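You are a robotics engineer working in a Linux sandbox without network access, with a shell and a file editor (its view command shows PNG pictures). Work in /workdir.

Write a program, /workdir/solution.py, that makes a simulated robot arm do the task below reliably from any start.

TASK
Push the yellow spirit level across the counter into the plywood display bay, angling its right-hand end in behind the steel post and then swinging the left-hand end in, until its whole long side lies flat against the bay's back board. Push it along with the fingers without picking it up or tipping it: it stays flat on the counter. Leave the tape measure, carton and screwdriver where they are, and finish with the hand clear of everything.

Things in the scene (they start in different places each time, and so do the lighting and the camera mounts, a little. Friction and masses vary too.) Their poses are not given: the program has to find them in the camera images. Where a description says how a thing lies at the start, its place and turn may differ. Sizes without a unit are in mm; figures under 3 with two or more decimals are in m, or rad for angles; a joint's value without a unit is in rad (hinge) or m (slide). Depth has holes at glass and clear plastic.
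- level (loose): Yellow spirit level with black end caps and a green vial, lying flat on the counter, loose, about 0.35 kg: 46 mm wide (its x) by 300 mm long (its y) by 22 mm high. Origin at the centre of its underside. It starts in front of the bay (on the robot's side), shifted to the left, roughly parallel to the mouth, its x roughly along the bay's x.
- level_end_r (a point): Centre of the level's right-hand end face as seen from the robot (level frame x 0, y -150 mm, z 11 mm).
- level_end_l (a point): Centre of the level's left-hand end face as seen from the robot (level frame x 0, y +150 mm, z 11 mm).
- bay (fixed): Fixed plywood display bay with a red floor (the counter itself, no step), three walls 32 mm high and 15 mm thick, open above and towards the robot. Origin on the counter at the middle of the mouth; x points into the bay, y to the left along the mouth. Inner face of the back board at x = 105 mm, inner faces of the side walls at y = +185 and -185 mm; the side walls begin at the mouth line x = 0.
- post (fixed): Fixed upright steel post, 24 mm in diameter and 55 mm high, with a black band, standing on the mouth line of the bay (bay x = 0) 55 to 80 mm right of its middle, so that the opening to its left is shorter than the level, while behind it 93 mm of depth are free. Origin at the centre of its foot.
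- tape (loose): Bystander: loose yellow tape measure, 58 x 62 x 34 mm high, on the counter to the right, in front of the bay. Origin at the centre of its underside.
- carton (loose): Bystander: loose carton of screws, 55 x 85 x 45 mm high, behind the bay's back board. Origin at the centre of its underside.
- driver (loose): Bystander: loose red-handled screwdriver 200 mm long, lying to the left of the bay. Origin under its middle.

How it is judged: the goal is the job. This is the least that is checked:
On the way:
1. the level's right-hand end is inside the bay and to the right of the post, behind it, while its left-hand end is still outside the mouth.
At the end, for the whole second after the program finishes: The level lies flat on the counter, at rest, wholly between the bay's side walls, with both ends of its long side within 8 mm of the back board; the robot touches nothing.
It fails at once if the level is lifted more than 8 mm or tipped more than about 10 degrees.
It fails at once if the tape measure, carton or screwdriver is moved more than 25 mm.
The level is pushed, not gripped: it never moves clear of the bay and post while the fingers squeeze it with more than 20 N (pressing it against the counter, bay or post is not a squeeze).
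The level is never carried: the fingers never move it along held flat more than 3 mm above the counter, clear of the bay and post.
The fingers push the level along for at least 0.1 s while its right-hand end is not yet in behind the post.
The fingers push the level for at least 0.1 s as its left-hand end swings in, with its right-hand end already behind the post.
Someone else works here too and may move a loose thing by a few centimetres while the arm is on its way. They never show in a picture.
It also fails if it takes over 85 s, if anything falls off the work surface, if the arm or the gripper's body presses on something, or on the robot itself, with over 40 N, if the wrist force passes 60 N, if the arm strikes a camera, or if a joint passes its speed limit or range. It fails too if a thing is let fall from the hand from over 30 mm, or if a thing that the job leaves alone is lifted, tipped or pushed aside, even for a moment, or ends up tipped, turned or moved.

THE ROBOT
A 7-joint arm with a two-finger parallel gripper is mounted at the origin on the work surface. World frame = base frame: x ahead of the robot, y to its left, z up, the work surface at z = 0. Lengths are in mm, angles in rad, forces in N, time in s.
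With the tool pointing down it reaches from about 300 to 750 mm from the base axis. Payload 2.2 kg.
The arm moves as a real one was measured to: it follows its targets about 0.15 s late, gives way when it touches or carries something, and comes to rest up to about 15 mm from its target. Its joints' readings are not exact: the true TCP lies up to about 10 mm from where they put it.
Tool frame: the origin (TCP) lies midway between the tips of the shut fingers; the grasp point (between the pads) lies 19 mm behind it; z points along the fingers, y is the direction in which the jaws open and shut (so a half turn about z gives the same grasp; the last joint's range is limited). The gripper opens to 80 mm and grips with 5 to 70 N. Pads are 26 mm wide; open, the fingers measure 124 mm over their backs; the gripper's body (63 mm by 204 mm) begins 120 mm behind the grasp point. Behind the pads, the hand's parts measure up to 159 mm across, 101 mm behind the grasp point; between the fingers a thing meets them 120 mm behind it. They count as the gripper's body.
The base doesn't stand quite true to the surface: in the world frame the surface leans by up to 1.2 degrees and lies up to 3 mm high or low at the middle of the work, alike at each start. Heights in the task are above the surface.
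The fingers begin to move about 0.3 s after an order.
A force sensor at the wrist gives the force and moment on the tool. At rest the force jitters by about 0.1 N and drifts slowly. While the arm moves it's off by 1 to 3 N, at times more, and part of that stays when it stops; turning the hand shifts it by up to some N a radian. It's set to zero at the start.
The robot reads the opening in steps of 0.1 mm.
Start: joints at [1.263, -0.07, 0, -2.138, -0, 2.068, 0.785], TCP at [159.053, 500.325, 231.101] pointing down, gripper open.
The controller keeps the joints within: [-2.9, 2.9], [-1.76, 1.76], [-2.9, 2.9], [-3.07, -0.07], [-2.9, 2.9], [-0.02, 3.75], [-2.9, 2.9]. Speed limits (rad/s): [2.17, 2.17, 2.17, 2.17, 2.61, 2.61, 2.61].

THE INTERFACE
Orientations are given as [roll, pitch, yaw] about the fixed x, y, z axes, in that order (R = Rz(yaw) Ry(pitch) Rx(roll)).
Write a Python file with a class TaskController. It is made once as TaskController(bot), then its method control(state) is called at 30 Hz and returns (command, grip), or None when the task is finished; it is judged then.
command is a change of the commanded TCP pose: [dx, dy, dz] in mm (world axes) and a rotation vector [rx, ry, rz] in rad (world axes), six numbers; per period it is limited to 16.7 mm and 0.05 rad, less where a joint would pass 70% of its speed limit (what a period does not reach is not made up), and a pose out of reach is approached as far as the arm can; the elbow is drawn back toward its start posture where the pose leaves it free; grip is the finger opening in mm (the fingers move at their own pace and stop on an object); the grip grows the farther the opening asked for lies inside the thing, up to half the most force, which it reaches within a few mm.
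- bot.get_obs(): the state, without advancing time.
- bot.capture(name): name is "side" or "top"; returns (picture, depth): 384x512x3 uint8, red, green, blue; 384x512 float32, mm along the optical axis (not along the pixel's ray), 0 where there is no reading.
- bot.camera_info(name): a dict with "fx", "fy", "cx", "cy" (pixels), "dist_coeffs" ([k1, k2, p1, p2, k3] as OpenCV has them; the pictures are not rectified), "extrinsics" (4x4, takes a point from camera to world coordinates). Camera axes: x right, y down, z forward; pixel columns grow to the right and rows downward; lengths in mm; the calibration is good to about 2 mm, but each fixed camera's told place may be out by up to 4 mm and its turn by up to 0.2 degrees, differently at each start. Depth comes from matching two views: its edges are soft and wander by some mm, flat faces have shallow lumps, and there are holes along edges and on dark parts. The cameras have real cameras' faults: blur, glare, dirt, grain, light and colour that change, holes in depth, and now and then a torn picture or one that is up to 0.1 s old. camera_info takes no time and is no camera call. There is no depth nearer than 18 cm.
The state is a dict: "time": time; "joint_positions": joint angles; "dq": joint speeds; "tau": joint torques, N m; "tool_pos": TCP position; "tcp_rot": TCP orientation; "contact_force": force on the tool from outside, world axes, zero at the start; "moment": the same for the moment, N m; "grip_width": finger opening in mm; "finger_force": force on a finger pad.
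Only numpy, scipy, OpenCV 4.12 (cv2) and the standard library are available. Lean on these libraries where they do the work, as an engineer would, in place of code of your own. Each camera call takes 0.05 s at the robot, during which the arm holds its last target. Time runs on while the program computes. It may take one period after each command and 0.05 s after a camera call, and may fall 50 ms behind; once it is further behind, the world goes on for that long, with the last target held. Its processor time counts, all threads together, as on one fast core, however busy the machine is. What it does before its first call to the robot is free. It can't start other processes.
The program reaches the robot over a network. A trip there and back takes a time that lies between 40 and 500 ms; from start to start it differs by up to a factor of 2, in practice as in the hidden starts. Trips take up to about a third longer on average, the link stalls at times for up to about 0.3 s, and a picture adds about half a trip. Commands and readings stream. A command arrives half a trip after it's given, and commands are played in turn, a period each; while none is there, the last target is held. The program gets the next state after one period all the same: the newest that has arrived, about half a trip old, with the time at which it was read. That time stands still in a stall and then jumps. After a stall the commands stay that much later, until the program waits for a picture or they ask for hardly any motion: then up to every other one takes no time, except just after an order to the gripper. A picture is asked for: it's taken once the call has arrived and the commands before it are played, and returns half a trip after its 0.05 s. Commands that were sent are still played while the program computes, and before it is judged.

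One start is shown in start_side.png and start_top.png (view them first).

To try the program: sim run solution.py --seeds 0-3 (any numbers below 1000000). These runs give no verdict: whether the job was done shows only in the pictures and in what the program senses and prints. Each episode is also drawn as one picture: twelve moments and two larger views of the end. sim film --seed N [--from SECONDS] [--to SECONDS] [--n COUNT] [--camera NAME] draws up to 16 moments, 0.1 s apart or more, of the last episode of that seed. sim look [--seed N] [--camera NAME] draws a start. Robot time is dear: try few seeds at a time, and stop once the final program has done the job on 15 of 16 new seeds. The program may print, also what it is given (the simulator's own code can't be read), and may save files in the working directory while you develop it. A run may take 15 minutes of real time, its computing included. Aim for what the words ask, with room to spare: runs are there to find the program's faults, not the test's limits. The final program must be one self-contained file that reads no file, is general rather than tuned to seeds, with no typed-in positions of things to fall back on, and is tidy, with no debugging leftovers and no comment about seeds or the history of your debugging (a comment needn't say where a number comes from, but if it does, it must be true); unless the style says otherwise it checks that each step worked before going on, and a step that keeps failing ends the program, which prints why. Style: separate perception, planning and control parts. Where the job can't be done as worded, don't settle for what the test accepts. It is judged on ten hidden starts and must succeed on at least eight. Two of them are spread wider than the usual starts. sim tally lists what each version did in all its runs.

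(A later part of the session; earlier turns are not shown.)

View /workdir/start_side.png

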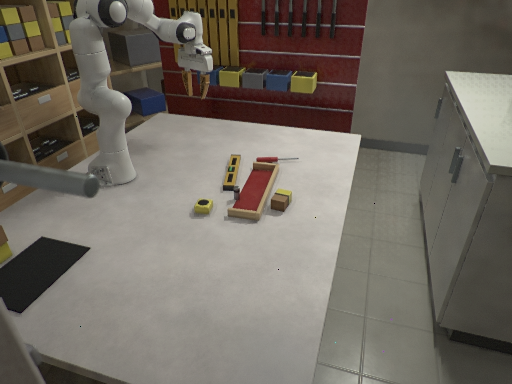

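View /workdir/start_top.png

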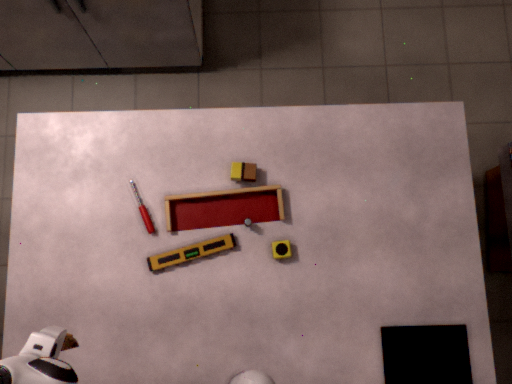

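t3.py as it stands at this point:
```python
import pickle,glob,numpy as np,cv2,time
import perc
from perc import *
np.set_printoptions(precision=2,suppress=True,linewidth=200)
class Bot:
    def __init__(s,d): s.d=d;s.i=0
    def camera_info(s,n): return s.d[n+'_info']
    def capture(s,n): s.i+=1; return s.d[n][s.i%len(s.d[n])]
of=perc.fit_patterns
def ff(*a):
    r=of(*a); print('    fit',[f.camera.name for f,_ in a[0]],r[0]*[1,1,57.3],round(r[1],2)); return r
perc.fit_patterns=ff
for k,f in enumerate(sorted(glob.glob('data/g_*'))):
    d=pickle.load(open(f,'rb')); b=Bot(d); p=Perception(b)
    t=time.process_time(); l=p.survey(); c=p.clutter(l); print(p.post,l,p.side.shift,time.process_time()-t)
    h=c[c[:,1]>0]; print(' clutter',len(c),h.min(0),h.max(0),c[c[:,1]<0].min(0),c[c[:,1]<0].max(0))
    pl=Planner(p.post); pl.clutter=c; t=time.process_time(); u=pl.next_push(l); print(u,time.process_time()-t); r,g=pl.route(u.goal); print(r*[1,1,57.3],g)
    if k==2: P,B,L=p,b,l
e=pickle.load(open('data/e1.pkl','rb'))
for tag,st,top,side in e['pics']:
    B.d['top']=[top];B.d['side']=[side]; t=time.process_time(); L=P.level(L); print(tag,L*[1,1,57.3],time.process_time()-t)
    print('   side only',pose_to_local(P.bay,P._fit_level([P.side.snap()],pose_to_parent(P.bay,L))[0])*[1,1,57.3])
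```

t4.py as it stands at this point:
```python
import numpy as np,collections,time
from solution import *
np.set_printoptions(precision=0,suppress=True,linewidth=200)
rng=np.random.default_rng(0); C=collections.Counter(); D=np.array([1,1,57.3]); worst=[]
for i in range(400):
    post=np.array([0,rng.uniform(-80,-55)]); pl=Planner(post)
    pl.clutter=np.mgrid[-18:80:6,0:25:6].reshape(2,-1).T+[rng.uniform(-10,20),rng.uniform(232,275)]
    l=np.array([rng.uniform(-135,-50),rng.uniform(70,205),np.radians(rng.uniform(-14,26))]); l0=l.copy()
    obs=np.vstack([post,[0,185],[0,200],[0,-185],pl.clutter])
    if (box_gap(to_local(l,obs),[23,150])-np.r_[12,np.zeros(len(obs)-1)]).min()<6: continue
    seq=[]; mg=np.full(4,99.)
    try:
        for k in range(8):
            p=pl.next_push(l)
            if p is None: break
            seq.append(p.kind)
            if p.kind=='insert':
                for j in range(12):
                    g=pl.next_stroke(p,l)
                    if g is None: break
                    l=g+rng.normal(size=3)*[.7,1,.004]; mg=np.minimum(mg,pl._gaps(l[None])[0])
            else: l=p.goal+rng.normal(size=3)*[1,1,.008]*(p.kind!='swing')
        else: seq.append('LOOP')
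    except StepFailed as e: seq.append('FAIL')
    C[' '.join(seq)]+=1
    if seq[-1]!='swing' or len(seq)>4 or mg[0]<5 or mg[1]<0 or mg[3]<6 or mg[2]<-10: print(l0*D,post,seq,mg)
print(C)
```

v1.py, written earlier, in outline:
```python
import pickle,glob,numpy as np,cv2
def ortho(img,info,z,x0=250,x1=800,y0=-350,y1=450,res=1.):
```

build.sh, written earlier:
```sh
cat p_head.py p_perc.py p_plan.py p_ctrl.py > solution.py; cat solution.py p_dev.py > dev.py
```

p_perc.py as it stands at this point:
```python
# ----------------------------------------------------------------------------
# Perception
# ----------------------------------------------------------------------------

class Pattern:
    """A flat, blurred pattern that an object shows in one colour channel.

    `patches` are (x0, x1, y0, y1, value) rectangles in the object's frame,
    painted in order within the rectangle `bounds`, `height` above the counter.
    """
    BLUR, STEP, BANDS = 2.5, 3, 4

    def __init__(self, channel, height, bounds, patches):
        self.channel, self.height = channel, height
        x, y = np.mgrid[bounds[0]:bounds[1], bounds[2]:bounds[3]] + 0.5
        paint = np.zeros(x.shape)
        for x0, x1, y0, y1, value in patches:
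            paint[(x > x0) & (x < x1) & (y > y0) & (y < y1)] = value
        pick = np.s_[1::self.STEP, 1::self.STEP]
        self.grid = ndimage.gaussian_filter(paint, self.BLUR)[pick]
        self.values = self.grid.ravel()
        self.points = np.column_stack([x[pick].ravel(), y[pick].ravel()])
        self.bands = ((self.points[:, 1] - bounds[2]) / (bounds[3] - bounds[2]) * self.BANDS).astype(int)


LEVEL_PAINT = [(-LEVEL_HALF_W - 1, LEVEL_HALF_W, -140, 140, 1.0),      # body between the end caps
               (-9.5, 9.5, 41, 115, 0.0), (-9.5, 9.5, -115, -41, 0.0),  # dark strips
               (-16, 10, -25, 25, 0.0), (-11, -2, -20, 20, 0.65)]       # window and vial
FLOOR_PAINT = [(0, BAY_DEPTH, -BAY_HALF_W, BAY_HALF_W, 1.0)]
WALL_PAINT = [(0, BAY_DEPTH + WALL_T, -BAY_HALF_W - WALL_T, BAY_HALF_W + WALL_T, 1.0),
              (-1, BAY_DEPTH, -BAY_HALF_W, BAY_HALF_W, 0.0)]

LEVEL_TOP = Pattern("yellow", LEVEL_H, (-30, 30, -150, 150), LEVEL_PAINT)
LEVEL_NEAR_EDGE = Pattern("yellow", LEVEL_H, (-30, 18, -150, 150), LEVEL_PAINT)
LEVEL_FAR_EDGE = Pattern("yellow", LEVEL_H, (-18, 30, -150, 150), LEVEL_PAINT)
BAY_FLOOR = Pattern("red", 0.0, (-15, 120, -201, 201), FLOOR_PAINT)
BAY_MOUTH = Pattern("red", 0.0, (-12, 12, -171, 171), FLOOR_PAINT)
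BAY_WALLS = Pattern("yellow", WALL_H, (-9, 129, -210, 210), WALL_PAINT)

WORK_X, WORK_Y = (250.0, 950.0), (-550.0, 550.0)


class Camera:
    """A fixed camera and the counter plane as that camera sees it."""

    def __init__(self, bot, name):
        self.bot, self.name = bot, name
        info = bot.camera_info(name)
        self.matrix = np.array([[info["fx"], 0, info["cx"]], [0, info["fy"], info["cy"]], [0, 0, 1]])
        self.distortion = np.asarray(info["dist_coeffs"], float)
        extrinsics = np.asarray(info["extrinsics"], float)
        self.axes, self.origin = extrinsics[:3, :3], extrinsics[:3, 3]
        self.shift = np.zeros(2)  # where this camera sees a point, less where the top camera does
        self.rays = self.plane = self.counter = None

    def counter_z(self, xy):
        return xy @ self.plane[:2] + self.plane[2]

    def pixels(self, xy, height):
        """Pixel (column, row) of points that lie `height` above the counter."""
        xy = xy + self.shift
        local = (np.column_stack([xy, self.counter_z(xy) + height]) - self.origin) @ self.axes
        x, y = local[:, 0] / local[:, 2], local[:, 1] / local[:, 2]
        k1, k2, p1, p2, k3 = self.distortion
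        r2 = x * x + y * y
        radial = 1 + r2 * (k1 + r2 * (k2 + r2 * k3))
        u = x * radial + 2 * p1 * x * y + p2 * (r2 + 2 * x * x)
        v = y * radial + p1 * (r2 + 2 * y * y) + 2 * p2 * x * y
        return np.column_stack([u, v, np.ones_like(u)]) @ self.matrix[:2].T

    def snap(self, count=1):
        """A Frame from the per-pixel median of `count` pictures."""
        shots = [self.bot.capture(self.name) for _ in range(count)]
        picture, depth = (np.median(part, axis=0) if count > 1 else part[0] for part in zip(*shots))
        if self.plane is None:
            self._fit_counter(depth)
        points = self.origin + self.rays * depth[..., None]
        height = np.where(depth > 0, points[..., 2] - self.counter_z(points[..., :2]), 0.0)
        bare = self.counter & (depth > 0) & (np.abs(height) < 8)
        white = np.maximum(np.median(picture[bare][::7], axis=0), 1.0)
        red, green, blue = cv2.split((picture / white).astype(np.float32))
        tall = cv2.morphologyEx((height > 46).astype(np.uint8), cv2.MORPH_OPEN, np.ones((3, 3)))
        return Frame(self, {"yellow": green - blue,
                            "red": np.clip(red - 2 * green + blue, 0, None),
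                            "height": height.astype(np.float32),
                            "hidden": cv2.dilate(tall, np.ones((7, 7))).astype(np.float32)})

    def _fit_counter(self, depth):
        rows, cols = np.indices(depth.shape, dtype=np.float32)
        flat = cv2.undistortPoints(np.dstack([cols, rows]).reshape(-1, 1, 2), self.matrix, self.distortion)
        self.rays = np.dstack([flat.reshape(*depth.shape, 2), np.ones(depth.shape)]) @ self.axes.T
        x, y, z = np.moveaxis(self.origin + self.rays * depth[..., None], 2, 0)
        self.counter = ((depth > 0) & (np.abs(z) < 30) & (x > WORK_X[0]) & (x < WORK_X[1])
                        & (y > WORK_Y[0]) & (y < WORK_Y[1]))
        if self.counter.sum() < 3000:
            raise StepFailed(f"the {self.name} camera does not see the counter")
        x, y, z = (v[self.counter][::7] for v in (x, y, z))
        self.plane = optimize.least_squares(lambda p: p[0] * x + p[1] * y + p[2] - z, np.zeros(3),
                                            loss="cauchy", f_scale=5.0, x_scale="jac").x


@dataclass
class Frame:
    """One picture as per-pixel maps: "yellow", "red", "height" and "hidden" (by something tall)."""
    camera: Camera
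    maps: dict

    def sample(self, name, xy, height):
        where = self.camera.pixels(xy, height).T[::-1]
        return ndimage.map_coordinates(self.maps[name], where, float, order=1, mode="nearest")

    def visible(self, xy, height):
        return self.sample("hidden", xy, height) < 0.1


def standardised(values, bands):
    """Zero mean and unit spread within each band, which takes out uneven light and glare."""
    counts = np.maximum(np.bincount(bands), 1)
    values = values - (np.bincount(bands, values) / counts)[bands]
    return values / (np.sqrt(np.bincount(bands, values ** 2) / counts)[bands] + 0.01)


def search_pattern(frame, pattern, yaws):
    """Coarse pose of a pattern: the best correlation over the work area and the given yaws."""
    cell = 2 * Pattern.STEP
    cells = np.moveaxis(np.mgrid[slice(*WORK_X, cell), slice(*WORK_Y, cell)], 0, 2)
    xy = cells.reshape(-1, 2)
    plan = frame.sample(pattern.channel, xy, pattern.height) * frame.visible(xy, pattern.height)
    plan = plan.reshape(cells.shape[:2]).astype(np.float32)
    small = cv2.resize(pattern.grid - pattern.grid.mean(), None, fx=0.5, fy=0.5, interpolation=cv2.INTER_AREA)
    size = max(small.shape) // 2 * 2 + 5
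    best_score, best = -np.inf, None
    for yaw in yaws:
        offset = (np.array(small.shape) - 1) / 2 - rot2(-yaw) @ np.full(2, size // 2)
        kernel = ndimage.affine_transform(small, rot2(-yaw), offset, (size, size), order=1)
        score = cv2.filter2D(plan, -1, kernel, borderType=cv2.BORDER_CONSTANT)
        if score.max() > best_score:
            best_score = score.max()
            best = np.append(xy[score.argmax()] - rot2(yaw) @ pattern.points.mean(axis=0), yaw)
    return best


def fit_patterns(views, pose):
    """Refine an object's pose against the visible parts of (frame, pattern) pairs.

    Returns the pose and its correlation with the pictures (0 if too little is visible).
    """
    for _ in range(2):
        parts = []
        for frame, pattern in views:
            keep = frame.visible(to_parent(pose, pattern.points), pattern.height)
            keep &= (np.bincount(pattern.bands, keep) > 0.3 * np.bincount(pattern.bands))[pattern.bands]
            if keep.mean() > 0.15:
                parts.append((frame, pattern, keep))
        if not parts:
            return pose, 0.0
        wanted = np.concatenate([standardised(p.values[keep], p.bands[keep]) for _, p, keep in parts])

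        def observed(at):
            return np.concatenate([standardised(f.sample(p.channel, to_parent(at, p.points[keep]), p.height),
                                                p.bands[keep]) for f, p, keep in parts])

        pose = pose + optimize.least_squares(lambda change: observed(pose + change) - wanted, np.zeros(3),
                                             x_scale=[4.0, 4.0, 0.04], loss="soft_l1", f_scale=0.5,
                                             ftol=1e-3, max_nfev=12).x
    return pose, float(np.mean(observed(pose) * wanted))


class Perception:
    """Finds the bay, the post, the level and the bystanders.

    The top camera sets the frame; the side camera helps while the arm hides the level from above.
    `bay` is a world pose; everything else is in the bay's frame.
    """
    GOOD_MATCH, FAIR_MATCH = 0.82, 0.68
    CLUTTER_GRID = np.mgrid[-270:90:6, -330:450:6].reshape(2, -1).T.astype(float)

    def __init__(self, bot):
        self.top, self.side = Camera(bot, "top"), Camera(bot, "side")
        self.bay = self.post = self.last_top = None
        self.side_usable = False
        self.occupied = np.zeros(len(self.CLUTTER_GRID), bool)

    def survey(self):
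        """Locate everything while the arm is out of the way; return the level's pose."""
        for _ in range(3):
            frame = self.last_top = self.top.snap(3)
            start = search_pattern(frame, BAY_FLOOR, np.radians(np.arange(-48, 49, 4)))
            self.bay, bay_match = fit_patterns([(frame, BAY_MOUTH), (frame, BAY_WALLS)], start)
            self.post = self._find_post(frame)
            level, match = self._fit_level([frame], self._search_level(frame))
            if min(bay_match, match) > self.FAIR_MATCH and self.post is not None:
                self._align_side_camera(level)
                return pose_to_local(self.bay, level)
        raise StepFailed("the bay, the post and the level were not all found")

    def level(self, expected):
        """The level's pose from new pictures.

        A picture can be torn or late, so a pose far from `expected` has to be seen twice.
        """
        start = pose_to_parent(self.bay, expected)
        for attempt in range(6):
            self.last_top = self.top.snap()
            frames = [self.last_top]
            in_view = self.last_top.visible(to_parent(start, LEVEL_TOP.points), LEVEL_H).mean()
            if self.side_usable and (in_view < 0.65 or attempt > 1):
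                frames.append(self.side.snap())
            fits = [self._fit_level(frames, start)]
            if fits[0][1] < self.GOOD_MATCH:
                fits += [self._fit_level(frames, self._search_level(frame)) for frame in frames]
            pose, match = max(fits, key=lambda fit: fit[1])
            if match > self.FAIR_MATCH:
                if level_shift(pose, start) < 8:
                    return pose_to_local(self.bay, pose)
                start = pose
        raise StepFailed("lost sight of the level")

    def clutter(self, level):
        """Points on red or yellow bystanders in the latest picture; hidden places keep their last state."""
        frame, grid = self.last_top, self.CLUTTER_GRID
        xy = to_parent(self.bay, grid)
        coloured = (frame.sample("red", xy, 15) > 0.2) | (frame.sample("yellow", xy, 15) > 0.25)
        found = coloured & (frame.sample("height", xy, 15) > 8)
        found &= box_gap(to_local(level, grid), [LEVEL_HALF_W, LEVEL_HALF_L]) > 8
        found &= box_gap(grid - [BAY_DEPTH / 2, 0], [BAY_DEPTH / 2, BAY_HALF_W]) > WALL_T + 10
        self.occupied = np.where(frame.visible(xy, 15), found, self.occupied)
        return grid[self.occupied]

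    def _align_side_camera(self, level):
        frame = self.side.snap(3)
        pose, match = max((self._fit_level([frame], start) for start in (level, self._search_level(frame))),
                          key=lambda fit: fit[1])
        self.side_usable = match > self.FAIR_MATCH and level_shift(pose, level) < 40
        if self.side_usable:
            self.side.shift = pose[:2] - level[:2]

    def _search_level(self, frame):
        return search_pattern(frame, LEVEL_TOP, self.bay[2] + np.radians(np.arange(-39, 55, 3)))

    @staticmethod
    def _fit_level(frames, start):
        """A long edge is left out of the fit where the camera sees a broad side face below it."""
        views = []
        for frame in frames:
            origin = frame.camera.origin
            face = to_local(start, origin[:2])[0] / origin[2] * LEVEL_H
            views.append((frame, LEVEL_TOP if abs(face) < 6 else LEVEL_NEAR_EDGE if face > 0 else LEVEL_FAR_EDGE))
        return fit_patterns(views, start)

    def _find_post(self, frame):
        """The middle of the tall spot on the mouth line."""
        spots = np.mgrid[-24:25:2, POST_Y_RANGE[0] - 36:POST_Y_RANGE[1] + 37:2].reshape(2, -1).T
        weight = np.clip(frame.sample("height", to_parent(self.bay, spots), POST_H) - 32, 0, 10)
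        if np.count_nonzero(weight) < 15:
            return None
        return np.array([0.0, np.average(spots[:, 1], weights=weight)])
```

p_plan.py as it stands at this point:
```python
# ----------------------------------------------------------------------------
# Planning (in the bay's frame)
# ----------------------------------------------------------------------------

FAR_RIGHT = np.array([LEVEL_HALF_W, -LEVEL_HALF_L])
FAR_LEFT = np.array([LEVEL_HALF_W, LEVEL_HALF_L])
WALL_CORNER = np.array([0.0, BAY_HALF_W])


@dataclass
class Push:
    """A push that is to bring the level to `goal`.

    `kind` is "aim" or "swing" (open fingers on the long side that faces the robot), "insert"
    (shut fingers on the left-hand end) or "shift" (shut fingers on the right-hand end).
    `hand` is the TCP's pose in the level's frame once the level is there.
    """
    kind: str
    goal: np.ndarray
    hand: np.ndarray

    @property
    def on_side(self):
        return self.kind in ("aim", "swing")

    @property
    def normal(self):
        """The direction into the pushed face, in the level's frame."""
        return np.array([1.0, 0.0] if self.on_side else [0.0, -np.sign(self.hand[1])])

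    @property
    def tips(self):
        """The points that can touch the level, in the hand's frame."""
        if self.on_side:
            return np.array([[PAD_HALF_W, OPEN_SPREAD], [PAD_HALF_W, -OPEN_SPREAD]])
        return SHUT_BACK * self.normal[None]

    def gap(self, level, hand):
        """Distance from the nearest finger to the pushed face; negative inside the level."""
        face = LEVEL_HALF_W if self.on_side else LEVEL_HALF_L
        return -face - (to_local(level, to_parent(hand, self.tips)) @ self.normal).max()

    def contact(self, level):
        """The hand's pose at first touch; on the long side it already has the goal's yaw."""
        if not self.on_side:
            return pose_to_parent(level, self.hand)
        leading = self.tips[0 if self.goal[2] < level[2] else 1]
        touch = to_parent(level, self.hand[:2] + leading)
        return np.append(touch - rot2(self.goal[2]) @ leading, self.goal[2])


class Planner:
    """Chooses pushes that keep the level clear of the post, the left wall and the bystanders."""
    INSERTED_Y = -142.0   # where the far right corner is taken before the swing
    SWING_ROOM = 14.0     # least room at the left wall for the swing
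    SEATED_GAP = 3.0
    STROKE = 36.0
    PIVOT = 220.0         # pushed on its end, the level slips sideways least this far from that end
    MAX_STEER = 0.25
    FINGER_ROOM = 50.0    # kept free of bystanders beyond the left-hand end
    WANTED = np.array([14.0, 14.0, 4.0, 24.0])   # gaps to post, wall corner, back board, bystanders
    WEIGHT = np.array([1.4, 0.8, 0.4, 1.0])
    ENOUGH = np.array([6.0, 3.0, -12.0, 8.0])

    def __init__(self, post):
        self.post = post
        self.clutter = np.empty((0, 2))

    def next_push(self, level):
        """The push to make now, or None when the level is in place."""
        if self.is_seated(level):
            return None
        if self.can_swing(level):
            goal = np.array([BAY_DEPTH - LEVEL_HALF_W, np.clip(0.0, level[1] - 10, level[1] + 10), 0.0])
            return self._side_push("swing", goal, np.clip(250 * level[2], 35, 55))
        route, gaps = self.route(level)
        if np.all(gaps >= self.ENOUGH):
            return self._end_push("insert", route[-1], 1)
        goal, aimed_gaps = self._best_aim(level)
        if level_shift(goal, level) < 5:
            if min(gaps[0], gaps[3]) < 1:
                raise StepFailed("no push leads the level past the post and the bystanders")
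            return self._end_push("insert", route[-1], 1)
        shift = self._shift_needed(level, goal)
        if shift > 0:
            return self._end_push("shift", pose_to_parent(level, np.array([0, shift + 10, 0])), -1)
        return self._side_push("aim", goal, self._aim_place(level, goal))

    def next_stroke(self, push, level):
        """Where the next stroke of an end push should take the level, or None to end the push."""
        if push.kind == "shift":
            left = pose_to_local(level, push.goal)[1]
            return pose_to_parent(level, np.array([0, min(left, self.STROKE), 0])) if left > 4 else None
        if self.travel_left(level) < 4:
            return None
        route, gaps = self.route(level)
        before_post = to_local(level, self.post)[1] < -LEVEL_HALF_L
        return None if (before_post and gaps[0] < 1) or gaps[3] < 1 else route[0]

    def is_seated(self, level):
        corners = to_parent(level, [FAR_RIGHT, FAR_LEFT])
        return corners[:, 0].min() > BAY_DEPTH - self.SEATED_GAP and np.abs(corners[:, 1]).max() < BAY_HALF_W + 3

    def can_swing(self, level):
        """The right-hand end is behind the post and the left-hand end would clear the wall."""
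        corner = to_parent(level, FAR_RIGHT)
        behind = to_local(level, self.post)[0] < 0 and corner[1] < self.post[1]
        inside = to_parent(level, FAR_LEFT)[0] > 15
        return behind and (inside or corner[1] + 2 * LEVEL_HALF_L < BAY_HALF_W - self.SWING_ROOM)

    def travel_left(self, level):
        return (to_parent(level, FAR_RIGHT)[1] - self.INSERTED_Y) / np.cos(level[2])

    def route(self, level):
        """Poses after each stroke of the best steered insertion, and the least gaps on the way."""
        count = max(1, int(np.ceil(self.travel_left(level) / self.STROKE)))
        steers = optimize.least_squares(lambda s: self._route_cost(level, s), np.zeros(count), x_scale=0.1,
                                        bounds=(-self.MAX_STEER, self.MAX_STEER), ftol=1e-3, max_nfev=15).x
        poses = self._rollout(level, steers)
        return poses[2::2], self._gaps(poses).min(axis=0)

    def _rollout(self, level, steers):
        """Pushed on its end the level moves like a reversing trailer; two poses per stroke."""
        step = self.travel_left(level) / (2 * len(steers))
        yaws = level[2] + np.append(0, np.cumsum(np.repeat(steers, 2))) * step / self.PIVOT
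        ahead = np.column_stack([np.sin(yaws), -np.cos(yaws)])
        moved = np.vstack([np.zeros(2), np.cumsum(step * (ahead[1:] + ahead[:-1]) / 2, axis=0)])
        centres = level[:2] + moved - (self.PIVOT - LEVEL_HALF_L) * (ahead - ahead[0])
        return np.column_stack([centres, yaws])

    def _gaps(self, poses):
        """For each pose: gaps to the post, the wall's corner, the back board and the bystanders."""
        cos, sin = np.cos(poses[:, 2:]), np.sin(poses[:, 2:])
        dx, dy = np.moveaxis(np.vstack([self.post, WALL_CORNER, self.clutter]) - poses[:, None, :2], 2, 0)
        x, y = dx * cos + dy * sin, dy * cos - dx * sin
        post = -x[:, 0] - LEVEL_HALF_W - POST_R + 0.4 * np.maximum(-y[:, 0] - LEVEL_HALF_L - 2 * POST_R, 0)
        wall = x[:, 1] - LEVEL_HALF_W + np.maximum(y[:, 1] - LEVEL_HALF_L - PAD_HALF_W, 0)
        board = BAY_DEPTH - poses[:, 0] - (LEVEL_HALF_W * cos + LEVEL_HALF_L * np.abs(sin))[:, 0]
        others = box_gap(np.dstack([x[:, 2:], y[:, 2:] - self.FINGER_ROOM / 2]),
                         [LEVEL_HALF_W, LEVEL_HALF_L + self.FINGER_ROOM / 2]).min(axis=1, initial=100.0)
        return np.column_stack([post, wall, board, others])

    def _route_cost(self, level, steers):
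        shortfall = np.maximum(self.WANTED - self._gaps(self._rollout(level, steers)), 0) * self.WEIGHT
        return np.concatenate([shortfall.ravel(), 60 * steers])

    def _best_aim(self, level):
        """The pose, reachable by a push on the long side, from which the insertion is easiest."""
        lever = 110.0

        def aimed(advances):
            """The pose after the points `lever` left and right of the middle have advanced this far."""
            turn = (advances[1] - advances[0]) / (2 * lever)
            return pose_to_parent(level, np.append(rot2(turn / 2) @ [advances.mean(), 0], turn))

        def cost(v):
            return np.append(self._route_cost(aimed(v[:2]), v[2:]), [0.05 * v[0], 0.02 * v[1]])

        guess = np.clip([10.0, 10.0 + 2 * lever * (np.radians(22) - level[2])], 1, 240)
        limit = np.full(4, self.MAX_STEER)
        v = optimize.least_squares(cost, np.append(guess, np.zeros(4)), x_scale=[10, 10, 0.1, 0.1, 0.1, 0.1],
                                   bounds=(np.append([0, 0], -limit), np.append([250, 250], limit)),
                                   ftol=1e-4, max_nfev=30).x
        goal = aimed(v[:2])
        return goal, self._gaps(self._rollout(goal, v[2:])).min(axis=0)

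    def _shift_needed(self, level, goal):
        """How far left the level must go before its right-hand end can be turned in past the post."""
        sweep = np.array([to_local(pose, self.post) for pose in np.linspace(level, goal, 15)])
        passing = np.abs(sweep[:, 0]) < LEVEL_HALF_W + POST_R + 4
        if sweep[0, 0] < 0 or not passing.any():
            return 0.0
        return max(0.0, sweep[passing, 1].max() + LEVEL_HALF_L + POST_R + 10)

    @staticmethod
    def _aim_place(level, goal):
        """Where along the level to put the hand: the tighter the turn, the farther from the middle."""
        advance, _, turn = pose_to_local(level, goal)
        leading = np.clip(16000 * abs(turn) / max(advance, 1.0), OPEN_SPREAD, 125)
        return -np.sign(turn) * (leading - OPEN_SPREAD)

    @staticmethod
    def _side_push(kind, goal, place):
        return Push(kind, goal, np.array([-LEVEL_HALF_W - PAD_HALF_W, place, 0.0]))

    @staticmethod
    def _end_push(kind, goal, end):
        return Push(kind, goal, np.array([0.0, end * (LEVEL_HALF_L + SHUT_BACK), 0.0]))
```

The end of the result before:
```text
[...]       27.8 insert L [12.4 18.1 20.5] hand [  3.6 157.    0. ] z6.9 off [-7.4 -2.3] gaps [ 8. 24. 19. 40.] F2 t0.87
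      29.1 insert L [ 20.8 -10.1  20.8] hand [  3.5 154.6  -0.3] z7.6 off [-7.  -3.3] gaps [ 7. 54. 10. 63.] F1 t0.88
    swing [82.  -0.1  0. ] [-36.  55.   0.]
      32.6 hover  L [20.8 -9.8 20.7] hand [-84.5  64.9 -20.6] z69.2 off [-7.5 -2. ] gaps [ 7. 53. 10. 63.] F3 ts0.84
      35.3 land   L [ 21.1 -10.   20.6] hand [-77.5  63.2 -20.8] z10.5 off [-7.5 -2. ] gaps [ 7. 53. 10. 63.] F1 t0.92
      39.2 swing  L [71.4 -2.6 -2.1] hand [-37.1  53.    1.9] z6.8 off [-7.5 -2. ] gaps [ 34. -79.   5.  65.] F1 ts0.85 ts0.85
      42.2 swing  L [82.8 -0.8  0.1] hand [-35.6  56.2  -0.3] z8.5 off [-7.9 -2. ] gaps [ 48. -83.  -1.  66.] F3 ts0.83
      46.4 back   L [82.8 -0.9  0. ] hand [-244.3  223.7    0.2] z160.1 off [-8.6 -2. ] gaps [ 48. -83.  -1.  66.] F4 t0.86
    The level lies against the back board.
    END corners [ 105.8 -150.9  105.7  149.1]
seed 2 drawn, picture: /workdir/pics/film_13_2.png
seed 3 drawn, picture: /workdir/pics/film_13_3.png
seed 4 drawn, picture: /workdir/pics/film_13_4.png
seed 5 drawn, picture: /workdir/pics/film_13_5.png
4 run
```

```bash
cd /workdir; python3 - <<'E'
def rep(f,a,b):
    s=open(f).read(); assert s.count(a)==1,(f,a); open(f,'w').write(s.replace(a,b))
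P='p_perc.py'
rep(P,"[bands] + 0.01)","[bands] + 0.005)")
rep(P,"    return pose, float(np.mean(observed(pose) * wanted))","    seen = observed(pose)\n    return pose, float(seen @ wanted / (np.linalg.norm(seen) * np.linalg.norm(wanted) + 1e-9))")
L='p_plan.py'
rep(L,'''        post = -x[:, 0] - LEVEL_HALF_W - POST_R + 0.4 * np.maximum(-y[:, 0] - LEVEL_HALF_L - 2 * POST_R, 0)
''','''        # The post matters most as the right-hand end passes it, less while it is ahead or well behind.
        past = y[:, 0] + LEVEL_HALF_L
        allowance = 0.4 * np.maximum(-past - 2 * POST_R, 0) + np.clip(0.15 * (past - POST_R), 0, 5)
        post = -x[:, 0] - LEVEL_HALF_W - POST_R + allowance
''')
E
sh build.sh; cat p_head.py p_perc.py p_plan.py > perc.py; python3 t3.py | grep fit | awk '{print $2,$3,$NF}' | head -24 | paste - - - -; python3 t4.py | tail -1
cat > v6.py <<'E'
import pickle,numpy as np,glob,cv2,sys,os
from v1 import ortho
fs=sorted(glob.glob('data/r_*'),key=os.path.getmtime)[-int(sys.argv[1]):]; out=[]
for f in fs:
    d=pickle.load(open(f,'rb')); tops=[p[1] for p in d['pics'] if p[0]=='top']; b=d['bay']
    o=[ortho(t,d['info']['top'],15,int(b[0])-200,int(b[0])+260,int(b[1])-310,int(b[1])+390,res=1.8).astype('f4') for t in (tops[1],tops[-1])]
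    o=[x/np.median(x.reshape(-1,3),0)*170 for x in o]
    m=np.clip((o[0]*.4+o[1]*.6),0,255).astype('u1')[...,::-1].copy(); cv2.putText(m,f[7:-4],(3,250),0,.5,(0,0,0)); out.append(m)
while len(out)%4: out.append(out[0]*0)
cv2.imwrite('a.png',np.vstack([np.hstack(out[i:i+4]) for i in range(0,len(out),4)]))
E
python3 v6.py 6
```

View /workdir/a.png

```text
['top', 'top'] 0.93	['top'] [504.96 0.97	['side'] [509.59 0.91	['side'] [509.59 0.91
['top', 'top'] 0.9	['top'] [525.55 0.96	['side'] [521.06 0.92	['side'] [521.07 0.92
['top', 'top'] 0.91	['top'] [534.37 0.98	['side'] [539.17 0.95	['side'] [539.16 0.95
['top', 'top'] 0.95	['top'] [623.79 0.96	['side'] [620.75 0.94	['side'] [620.75 0.94
['top', 'top'] 0.93	['top'] [543.91 0.98	['side'] [545.16 0.87	['side'] [545.16 0.87
['top', 'top'] 0.91	['top'] [611.65 0.98	['side'] [609.42 0.88	['side'] [609.42 0.88
Counter({'aim insert swing': 313, 'shift aim insert swing': 55, 'insert swing': 4, 'shift aim FAIL': 3, 'aim FAIL': 2})
```

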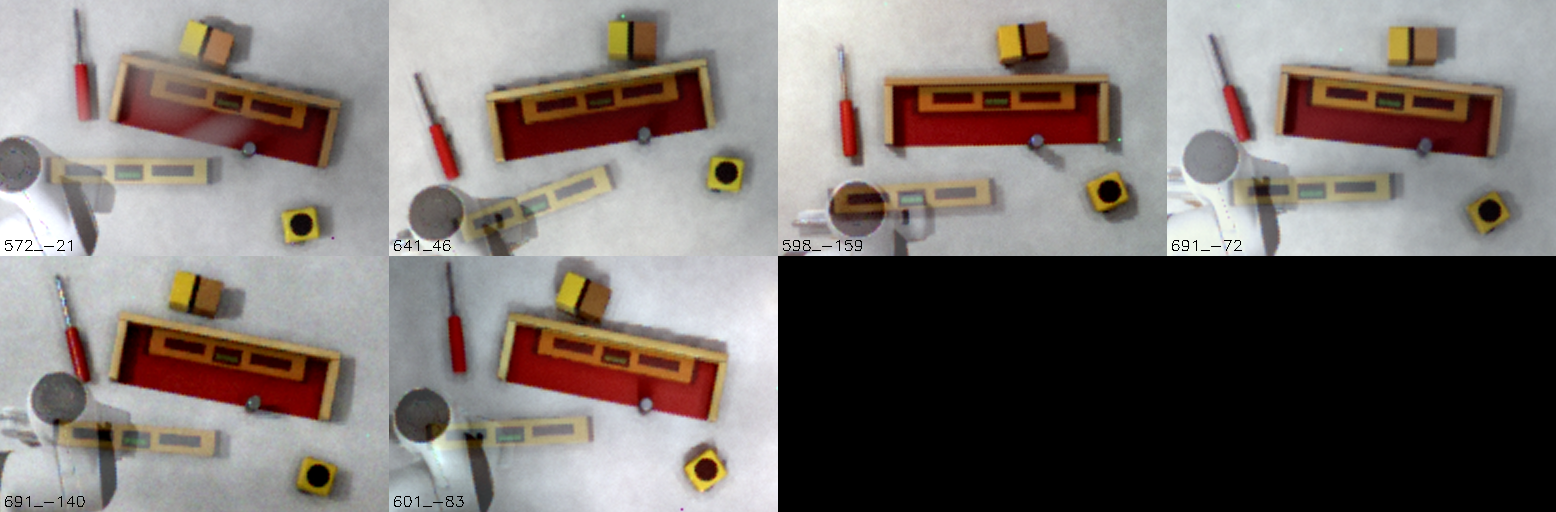

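```bash
cd /workdir; sh build.sh; cat dev.py > stressA.py; cat >> stressA.py <<'E'
_Dev = TaskController
class TaskController(_Dev):
    def _work(s):
        p = s.planner._end_push('insert', pose_to_parent(s.level, np.array([0, -62., 0])), 1)
        keep = s.planner.next_stroke
        def ns(push, level):
            left = pose_to_local(level, push.goal)[1]
            return pose_to_parent(level, np.array([0, max(left, -36), 0])) if left < -4 else None
        s.planner.next_stroke = ns
        yield from s._hover(p); yield from s._land(p); yield from s._push_end(p); yield from s._back_off(p); yield from s._lift()
        s.planner.next_stroke = keep; s.offset = np.zeros(2); print('--- real job')
        yield from super()._work()
E
cat dev.py > stressB.py; cat >> stressB.py <<'E'
_Dev = TaskController
class TaskController(_Dev):
    def _work(s):
        p = s.planner._side_push('aim', s.level + [30, 0, 0], 0.)
        yield from s._hover(p); yield from s._land(p); yield from s._push_side(p); yield from s._back_off(p); yield from s._lift()
        s.offset = np.zeros(2); s.counter_offset = None; print('--- stale landing')
        p = s.planner.next_push(s.level); yield from s._hover(p)
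        s.level = s.level + [52, 0, 0]; p = Push(p.kind, p.goal + [52, 0, 0], p.hand)
        yield from s.arm.reach(s._target(s._standoff(p), 70), 100, 4)
        print('landed', (yield from s._land(p))); yield from s._lift(); print('--- real job')
        yield from super()._work()
E
sim run stressA.py --seeds 5; sim run stressB.py --seeds 3
```

```text
seed 5: ran (68.15 s, 0.35 s of it while the program computed)
  peaks (forces smoothed over 0.04 s; joint_speed as a share of its limit): {'wrist_N': 6.56, 'joint_speed': 0.37}
  printed:
    bay [691.3 -73.   -6.2] post [  0.  -72.8] level [-93.4 122.    8.4] side [-2.1  3. ]
    insert [-84.4  60.7   8.4] [  0. 156.   0.]
       4.7 hover  L [-93.3 121.9   8.4] hand [  1.4 189.4   0.6] z69.0 off [0. 0.] gaps [-86.  79. 154.  71.] F3 tt0.92 t0.98 s0.88 s0.88 t0.97
       7.6 land   L [-93.3 121.7   8.4] hand [  0.4 183.8  -0.2] z3.8 off [0. 0.] gaps [-86.  79. 154.  71.] F4 t0.96
       9.0 land   L [-93.3 121.7   8.4] hand [  6.7 186.4  -0.1] z4.8 off [0. 0.] gaps [-86.  79. 154.  71.] F6 t0.97
      10.6 insert L [-91.9 110.1   8.2] hand [  5.1 157.4  -1. ] z8.0 off [0. 0.] gaps [-92.  79. 153.  70.] F1 t0.96
      12.0 insert L [-86.4  74.1   8.2] hand [  4.1 155.6  -0. ] z8.2 off [ 0.2 -1.4] gaps [-99.  78. 147.  70.] F1 t0.97
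      13.0 insert L [-84.   58.9   8.1] hand [  3.5 156.    0.1] z8.2 off [ 0.1 -1. ] gaps [-100.   78.  145.   70.] F2 t0.97
    --- real job
    shift [-89.   94.2   8.1] [   0. -156.    0.]
      17.1 hover  L [-84.2  59.2   8. ] hand [   1.4 -184.6   -0.6] z70.7 off [0. 0.] gaps [-100.   78.  145.   70.] F4 ts0.93
      19.5 land   L [-84.3  59.5   8.1] hand [   2.3 -184.7   -0.1] z9.6 off [0. 0.] gaps [-100.   78.  145.   70.] F2 ts0.94
      21.8 shift  L [-88.2  78.9   8.2] hand [   2.1 -167.2   -0.2] z7.1 off [0. 0.] gaps [-101.   80.  149.   72.] F2 ts0.94 ts0.95
      23.3 shift  L [-90.4  94.3   8.2] hand [   1.9 -155.4   -0. ] z7.7 off [-1.6 11.1] gaps [-99.  79. 151.  72.] F2 ts0.94
    aim [-18.7 112.9  20.9] [-36.   -3.1   0. ]
      27.3 hover  L [-89.9  93.9   8.5] hand [-79.   -7.   13.1] z70.3 off [-1.5 10.5] gaps [-98.  79. 150.  72.] F3 ts0.92
      29.7 land   L [-90.   93.7   8.5] hand [-72.3  -7.   12.5] z10.6 off [-1.5 10.5] gaps [-98.  79. 150.  77.] F2 ts0.93
      33.3 aim    L [-38.4 110.5  21.9] hand [-27.   -6.4  -0.8] z6.0 off [-1.5 10.5] gaps [ 2. 40. 66. 54.] F2 ts0.96 ts0.96
      36.0 aim    L [-19.9 115.9  21.9] hand [-38.8  -5.5  -0.8] z8.2 off [-10.5   6.9] gaps [20. 21. 48. 35.] F1 ts0.96
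    insert [ 31.3 -11.4  21.7] [  0. 156.   0.]
      40.3 hover  L [-18.7 115.7  21.4] hand [ -4.3 185.   -0.1] z71.4 off [-8.4  7.8] gaps [20. 20. 47. 33.] F3 t0.97
      42.4 land   L [-18.6 115.7  21.4] hand [  2.2 183.5  -0.2] z9.5 off [-8.4  7.8] gaps [20. 20. 47. 33.] F2 t0.97
      43.8 insert L [-11.8  96.1  21. ] hand [  2.6 165.2  -0.1] z9.1 off [-8.4  7.8] gaps [15. 20. 41. 33.] F1 t0.96 t0.96
      45.3 insert L [-1.6 68.3 21. ] hand [  2.5 155.6   0. ] z9.0 off [-5.1 -0.8] gaps [15. 20. 31. 33.] F2 t0.96
      46.6 insert L [ 7.9 40.7 21.2] hand [  2.6 155.9  -0.1] z8.8 off [-5.3 -0.4] gaps [18. 22. 21. 35.] F2 t0.96
      47.9 insert L [17.8 14.2 21.1] hand [  2.9 156.1   0.2] z8.5 off [-5.3 -0.4] gaps [18. 25. 12. 45.] F2 t0.97
      49.1 insert L [ 27.7 -10.8  20.6] hand [  3.3 155.8   0.5] z8.4 off [-5.3 -0.5] gaps [18. 50.  3. 63.] F2 t0.97
    swing [82.  -0.8  0. ] [-36.  55.   0.]
      52.4 hover  L [ 28.1 -10.3  20.4] hand [-84.5  61.5 -19.8] z67.4 off [-5.3 -0.3] gaps [18. 48.  3. 62.] F3 ts0.94
      55.3 land   L [ 28.2 -10.6  20.3] hand [-78.3  63.7 -20.4] z11.5 off [-5.3 -0.3] gaps [18. 49.  3. 62.] F1 t0.99
      59.0 swing  L [70.  -4.  -0.8] hand [-34.1  54.4   0.6] z6.8 off [-5.3 -0.3] gaps [ 39. -71.  10.  67.] F1 ts0.95 ts0.95
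      62.1 swing  L [82.8 -2.6  0.1] hand [-35.3  57.7  -0.4] z8.3 off [-7.7 -0.2] gaps [ 53. -81.  -1.  70.] F3 ts0.94
      66.5 back   L [82.8 -2.7  0. ] hand [-245.2  224.7    0.2] z159.9 off [-8.6 -0.2] gaps [ 53. -81.  -1.  70.] F5 t0.93
    The level lies against the back board.
    END corners [ 105.8 -152.7  105.7  147.3]
seed 5 drawn, picture: /workdir/pics/film_14_5.png
1 run
seed 3: ran (62.4 s, 0.44 s of it while the program computed)
  peaks (forces smoothed over 0.04 s; joint_speed as a share of its limit): {'wrist_N': 8.76, 'joint_speed': 0.49}
  printed:
    bay [ 598.  -160.     0.8] post [  0.  -66.3] level [-90.9 152.4   2.7] side [ 4.7 -0.5]
    aim [-60.9 152.4   2.7] [-36.   0.   0.]
       4.4 hover  L [-90.8 152.5   2.6] hand [-65.3   0.5  -0.3] z71.2 off [0. 0.] gaps [-96.  69. 166.  54.] F2 tt0.93 t0.97 s0.91 s0.91 ts0.93
       7.3 land   L [-90.9 152.5   2.6] hand [-63.8   0.3  -0.1] z1.7 off [0. 0.] gaps [-96.  69. 166.  55.] F7 ts0.93
       8.8 land   L [-90.9 152.5   2.6] hand [-59.2   0.7  -0.2] z4.3 off [0. 0.] gaps [-96.  69. 166.  55.] F9 ts0.93
      10.5 aim    L [-85.9 152.5   2.7] hand [-28.8  -0.4  -0.1] z6.6 off [0. 0.] gaps [-91.  64. 161.  50.] F1 ts0.93 ts0.93
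      12.3 aim    L [-62.1 153.5   3. ] hand [-35.8  -0.6  -0.4] z7.7 off [-7.3 -0.3] gaps [-66.  41. 136.  27.] F2 ts0.94
    --- stale landing
    aim [-30.7 159.9  19.8] [-36. -80.   0.]
      15.4 hover  L [-61.7 153.4   3. ] hand [-80.9 -85.8  15.8] z69.4 off [0. 0.] gaps [-66.  40. 136.  26.] F3 t0.97
    landed False
    --- real job
    aim [  2.1 154.7   9.2] [-36. -80.   0.]
      19.6 hover  L [-61.1 153.    3.6] hand [-20.2 -83.2   6.1] z66.9 off [0. 0.] gaps [-63.  40. 134.  27.] F5 ts0.04 ts0.93 ts0.93 ts0.93
    aim [-30.6 159.3  19.8] [-36. -80.   0.]
      21.1 hover  L [-61.  153.1   3.7] hand [-82.5 -82.2  13.6] z73.7 off [0. 0.] gaps [-62.  40. 133.  27.] F3 t0.97
      23.9 land   L [-61.  153.1   3.7] hand [-76.1 -85.1  16.2] z2.5 off [0. 0.] gaps [-62.  40. 133.  27.] F6 t0.97
      25.2 land   L [-61.  153.1   3.7] hand [-72.6 -86.7  16.2] z4.5 off [0. 0.] gaps [-62.  40. 133.  27.] F7 t0.97
      27.5 aim    L [-46.3 157.3  15.4] hand [-32.6 -82.2   4.6] z6.8 off [0. 0.] gaps [ 1. 29. 89. 31.] F1 ts0.95 ts0.96
      29.2 aim    L [-35.2 160.4  21.5] hand [-36.9 -81.2  -1.5] z7.3 off [-6.7 -1.9] gaps [35. 19. 64. 29.] F1 ts0.97 ts0.96
      30.2 aim    L [-34.3 160.6  21.7] hand [-38.2 -81.   -1.7] z7.2 off [-7. -2.] gaps [37. 18. 62. 28.] F1 ts0.97 ts0.96
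    insert [ 33.8 -11.3  21.2] [  0. 156.   0.]
      35.1 hover  L [-32.9 161.1  21.9] hand [ -3.8 183.8   0.1] z73.7 off [-7. -2.] gaps [39. 16. 61. 27.] F3 t0.97
      36.8 land   L [-33.  161.1  22. ] hand [  0.1 184.   -0.1] z8.3 off [-7. -2.] gaps [39. 17. 60. 27.] F2 t0.97
      38.3 insert L [-28.6 149.7  21.6] hand [  0.1 158.6  -0.4] z9.6 off [-7. -2.] gaps [33. 17. 57. 27.] F1 t0.97
      39.7 insert L [-14.8 117.5  21.1] hand [ -0.1 155.9   0.7] z8.5 off [-6.1 -4.4] gaps [19. 15. 44. 25.] F2 t0.97
      40.9 insert L [-1.1 84.7 20.7] hand [  0.1 155.8   0.6] z8.1 off [-6.1 -4.3] gaps [17. 14. 32. 22.] F2 t0.97
      42.3 insert L [12.  52.8 20.4] hand [ -0.3 155.5   0.6] z7.7 off [-6.2 -4.1] gaps [22. 12. 19. 20.] F2 t0.97
      43.6 insert L [24.9 21.1 20.2] hand [ -0.2 155.6   0.4] z7.6 off [-6.4 -3.6] gaps [24. 10.  7. 39.] F2 t0.97
      44.8 insert L [ 33.7 -10.3  19.1] hand [ -0.2 155.3   1.2] z7.3 off [-6.5 -3.2] gaps [20. 42.  0. 66.] F2 ts0.94
    swing [82.  -0.3  0. ] [-36.  55.   0.]
      48.0 hover  L [ 33.3 -10.2  19.1] hand [-82.4  59.7 -18.6] z67.0 off [-6.8 -2.5] gaps [20. 42.  1. 66.] F3 ts0.96
      50.5 land   L [ 33.4 -10.3  19.2] hand [-76.1  62.1 -19.2] z10.4 off [-6.8 -2.5] gaps [20. 42.  1. 66.] F1 ts0.96
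      53.9 swing  L [71.1 -3.2 -0.7] hand [-35.9  53.9   0.4] z6.4 off [-6.8 -2.5] gaps [ 40. -72.   9.  55.] F1 ts0.96 ts0.96
      56.6 swing  L [81.3 -2.   0.2] hand [-35.2  57.5  -0.4] z8.8 off [-7.1 -2.5] gaps [ 51. -79.   0.  54.] F4 ts0.95
      60.8 back   L [82.5 -2.5  0. ] hand [-244.7  218.5    0.8] z161.4 off [-8.3 -2.5] gaps [ 53. -81.  -1.  54.] F5 t0.92
    The level lies against the back board.
    END corners [ 105.6 -152.5  105.5  147.5]
seed 3 drawn, picture: /workdir/pics/film_15_3.png
1 run
```

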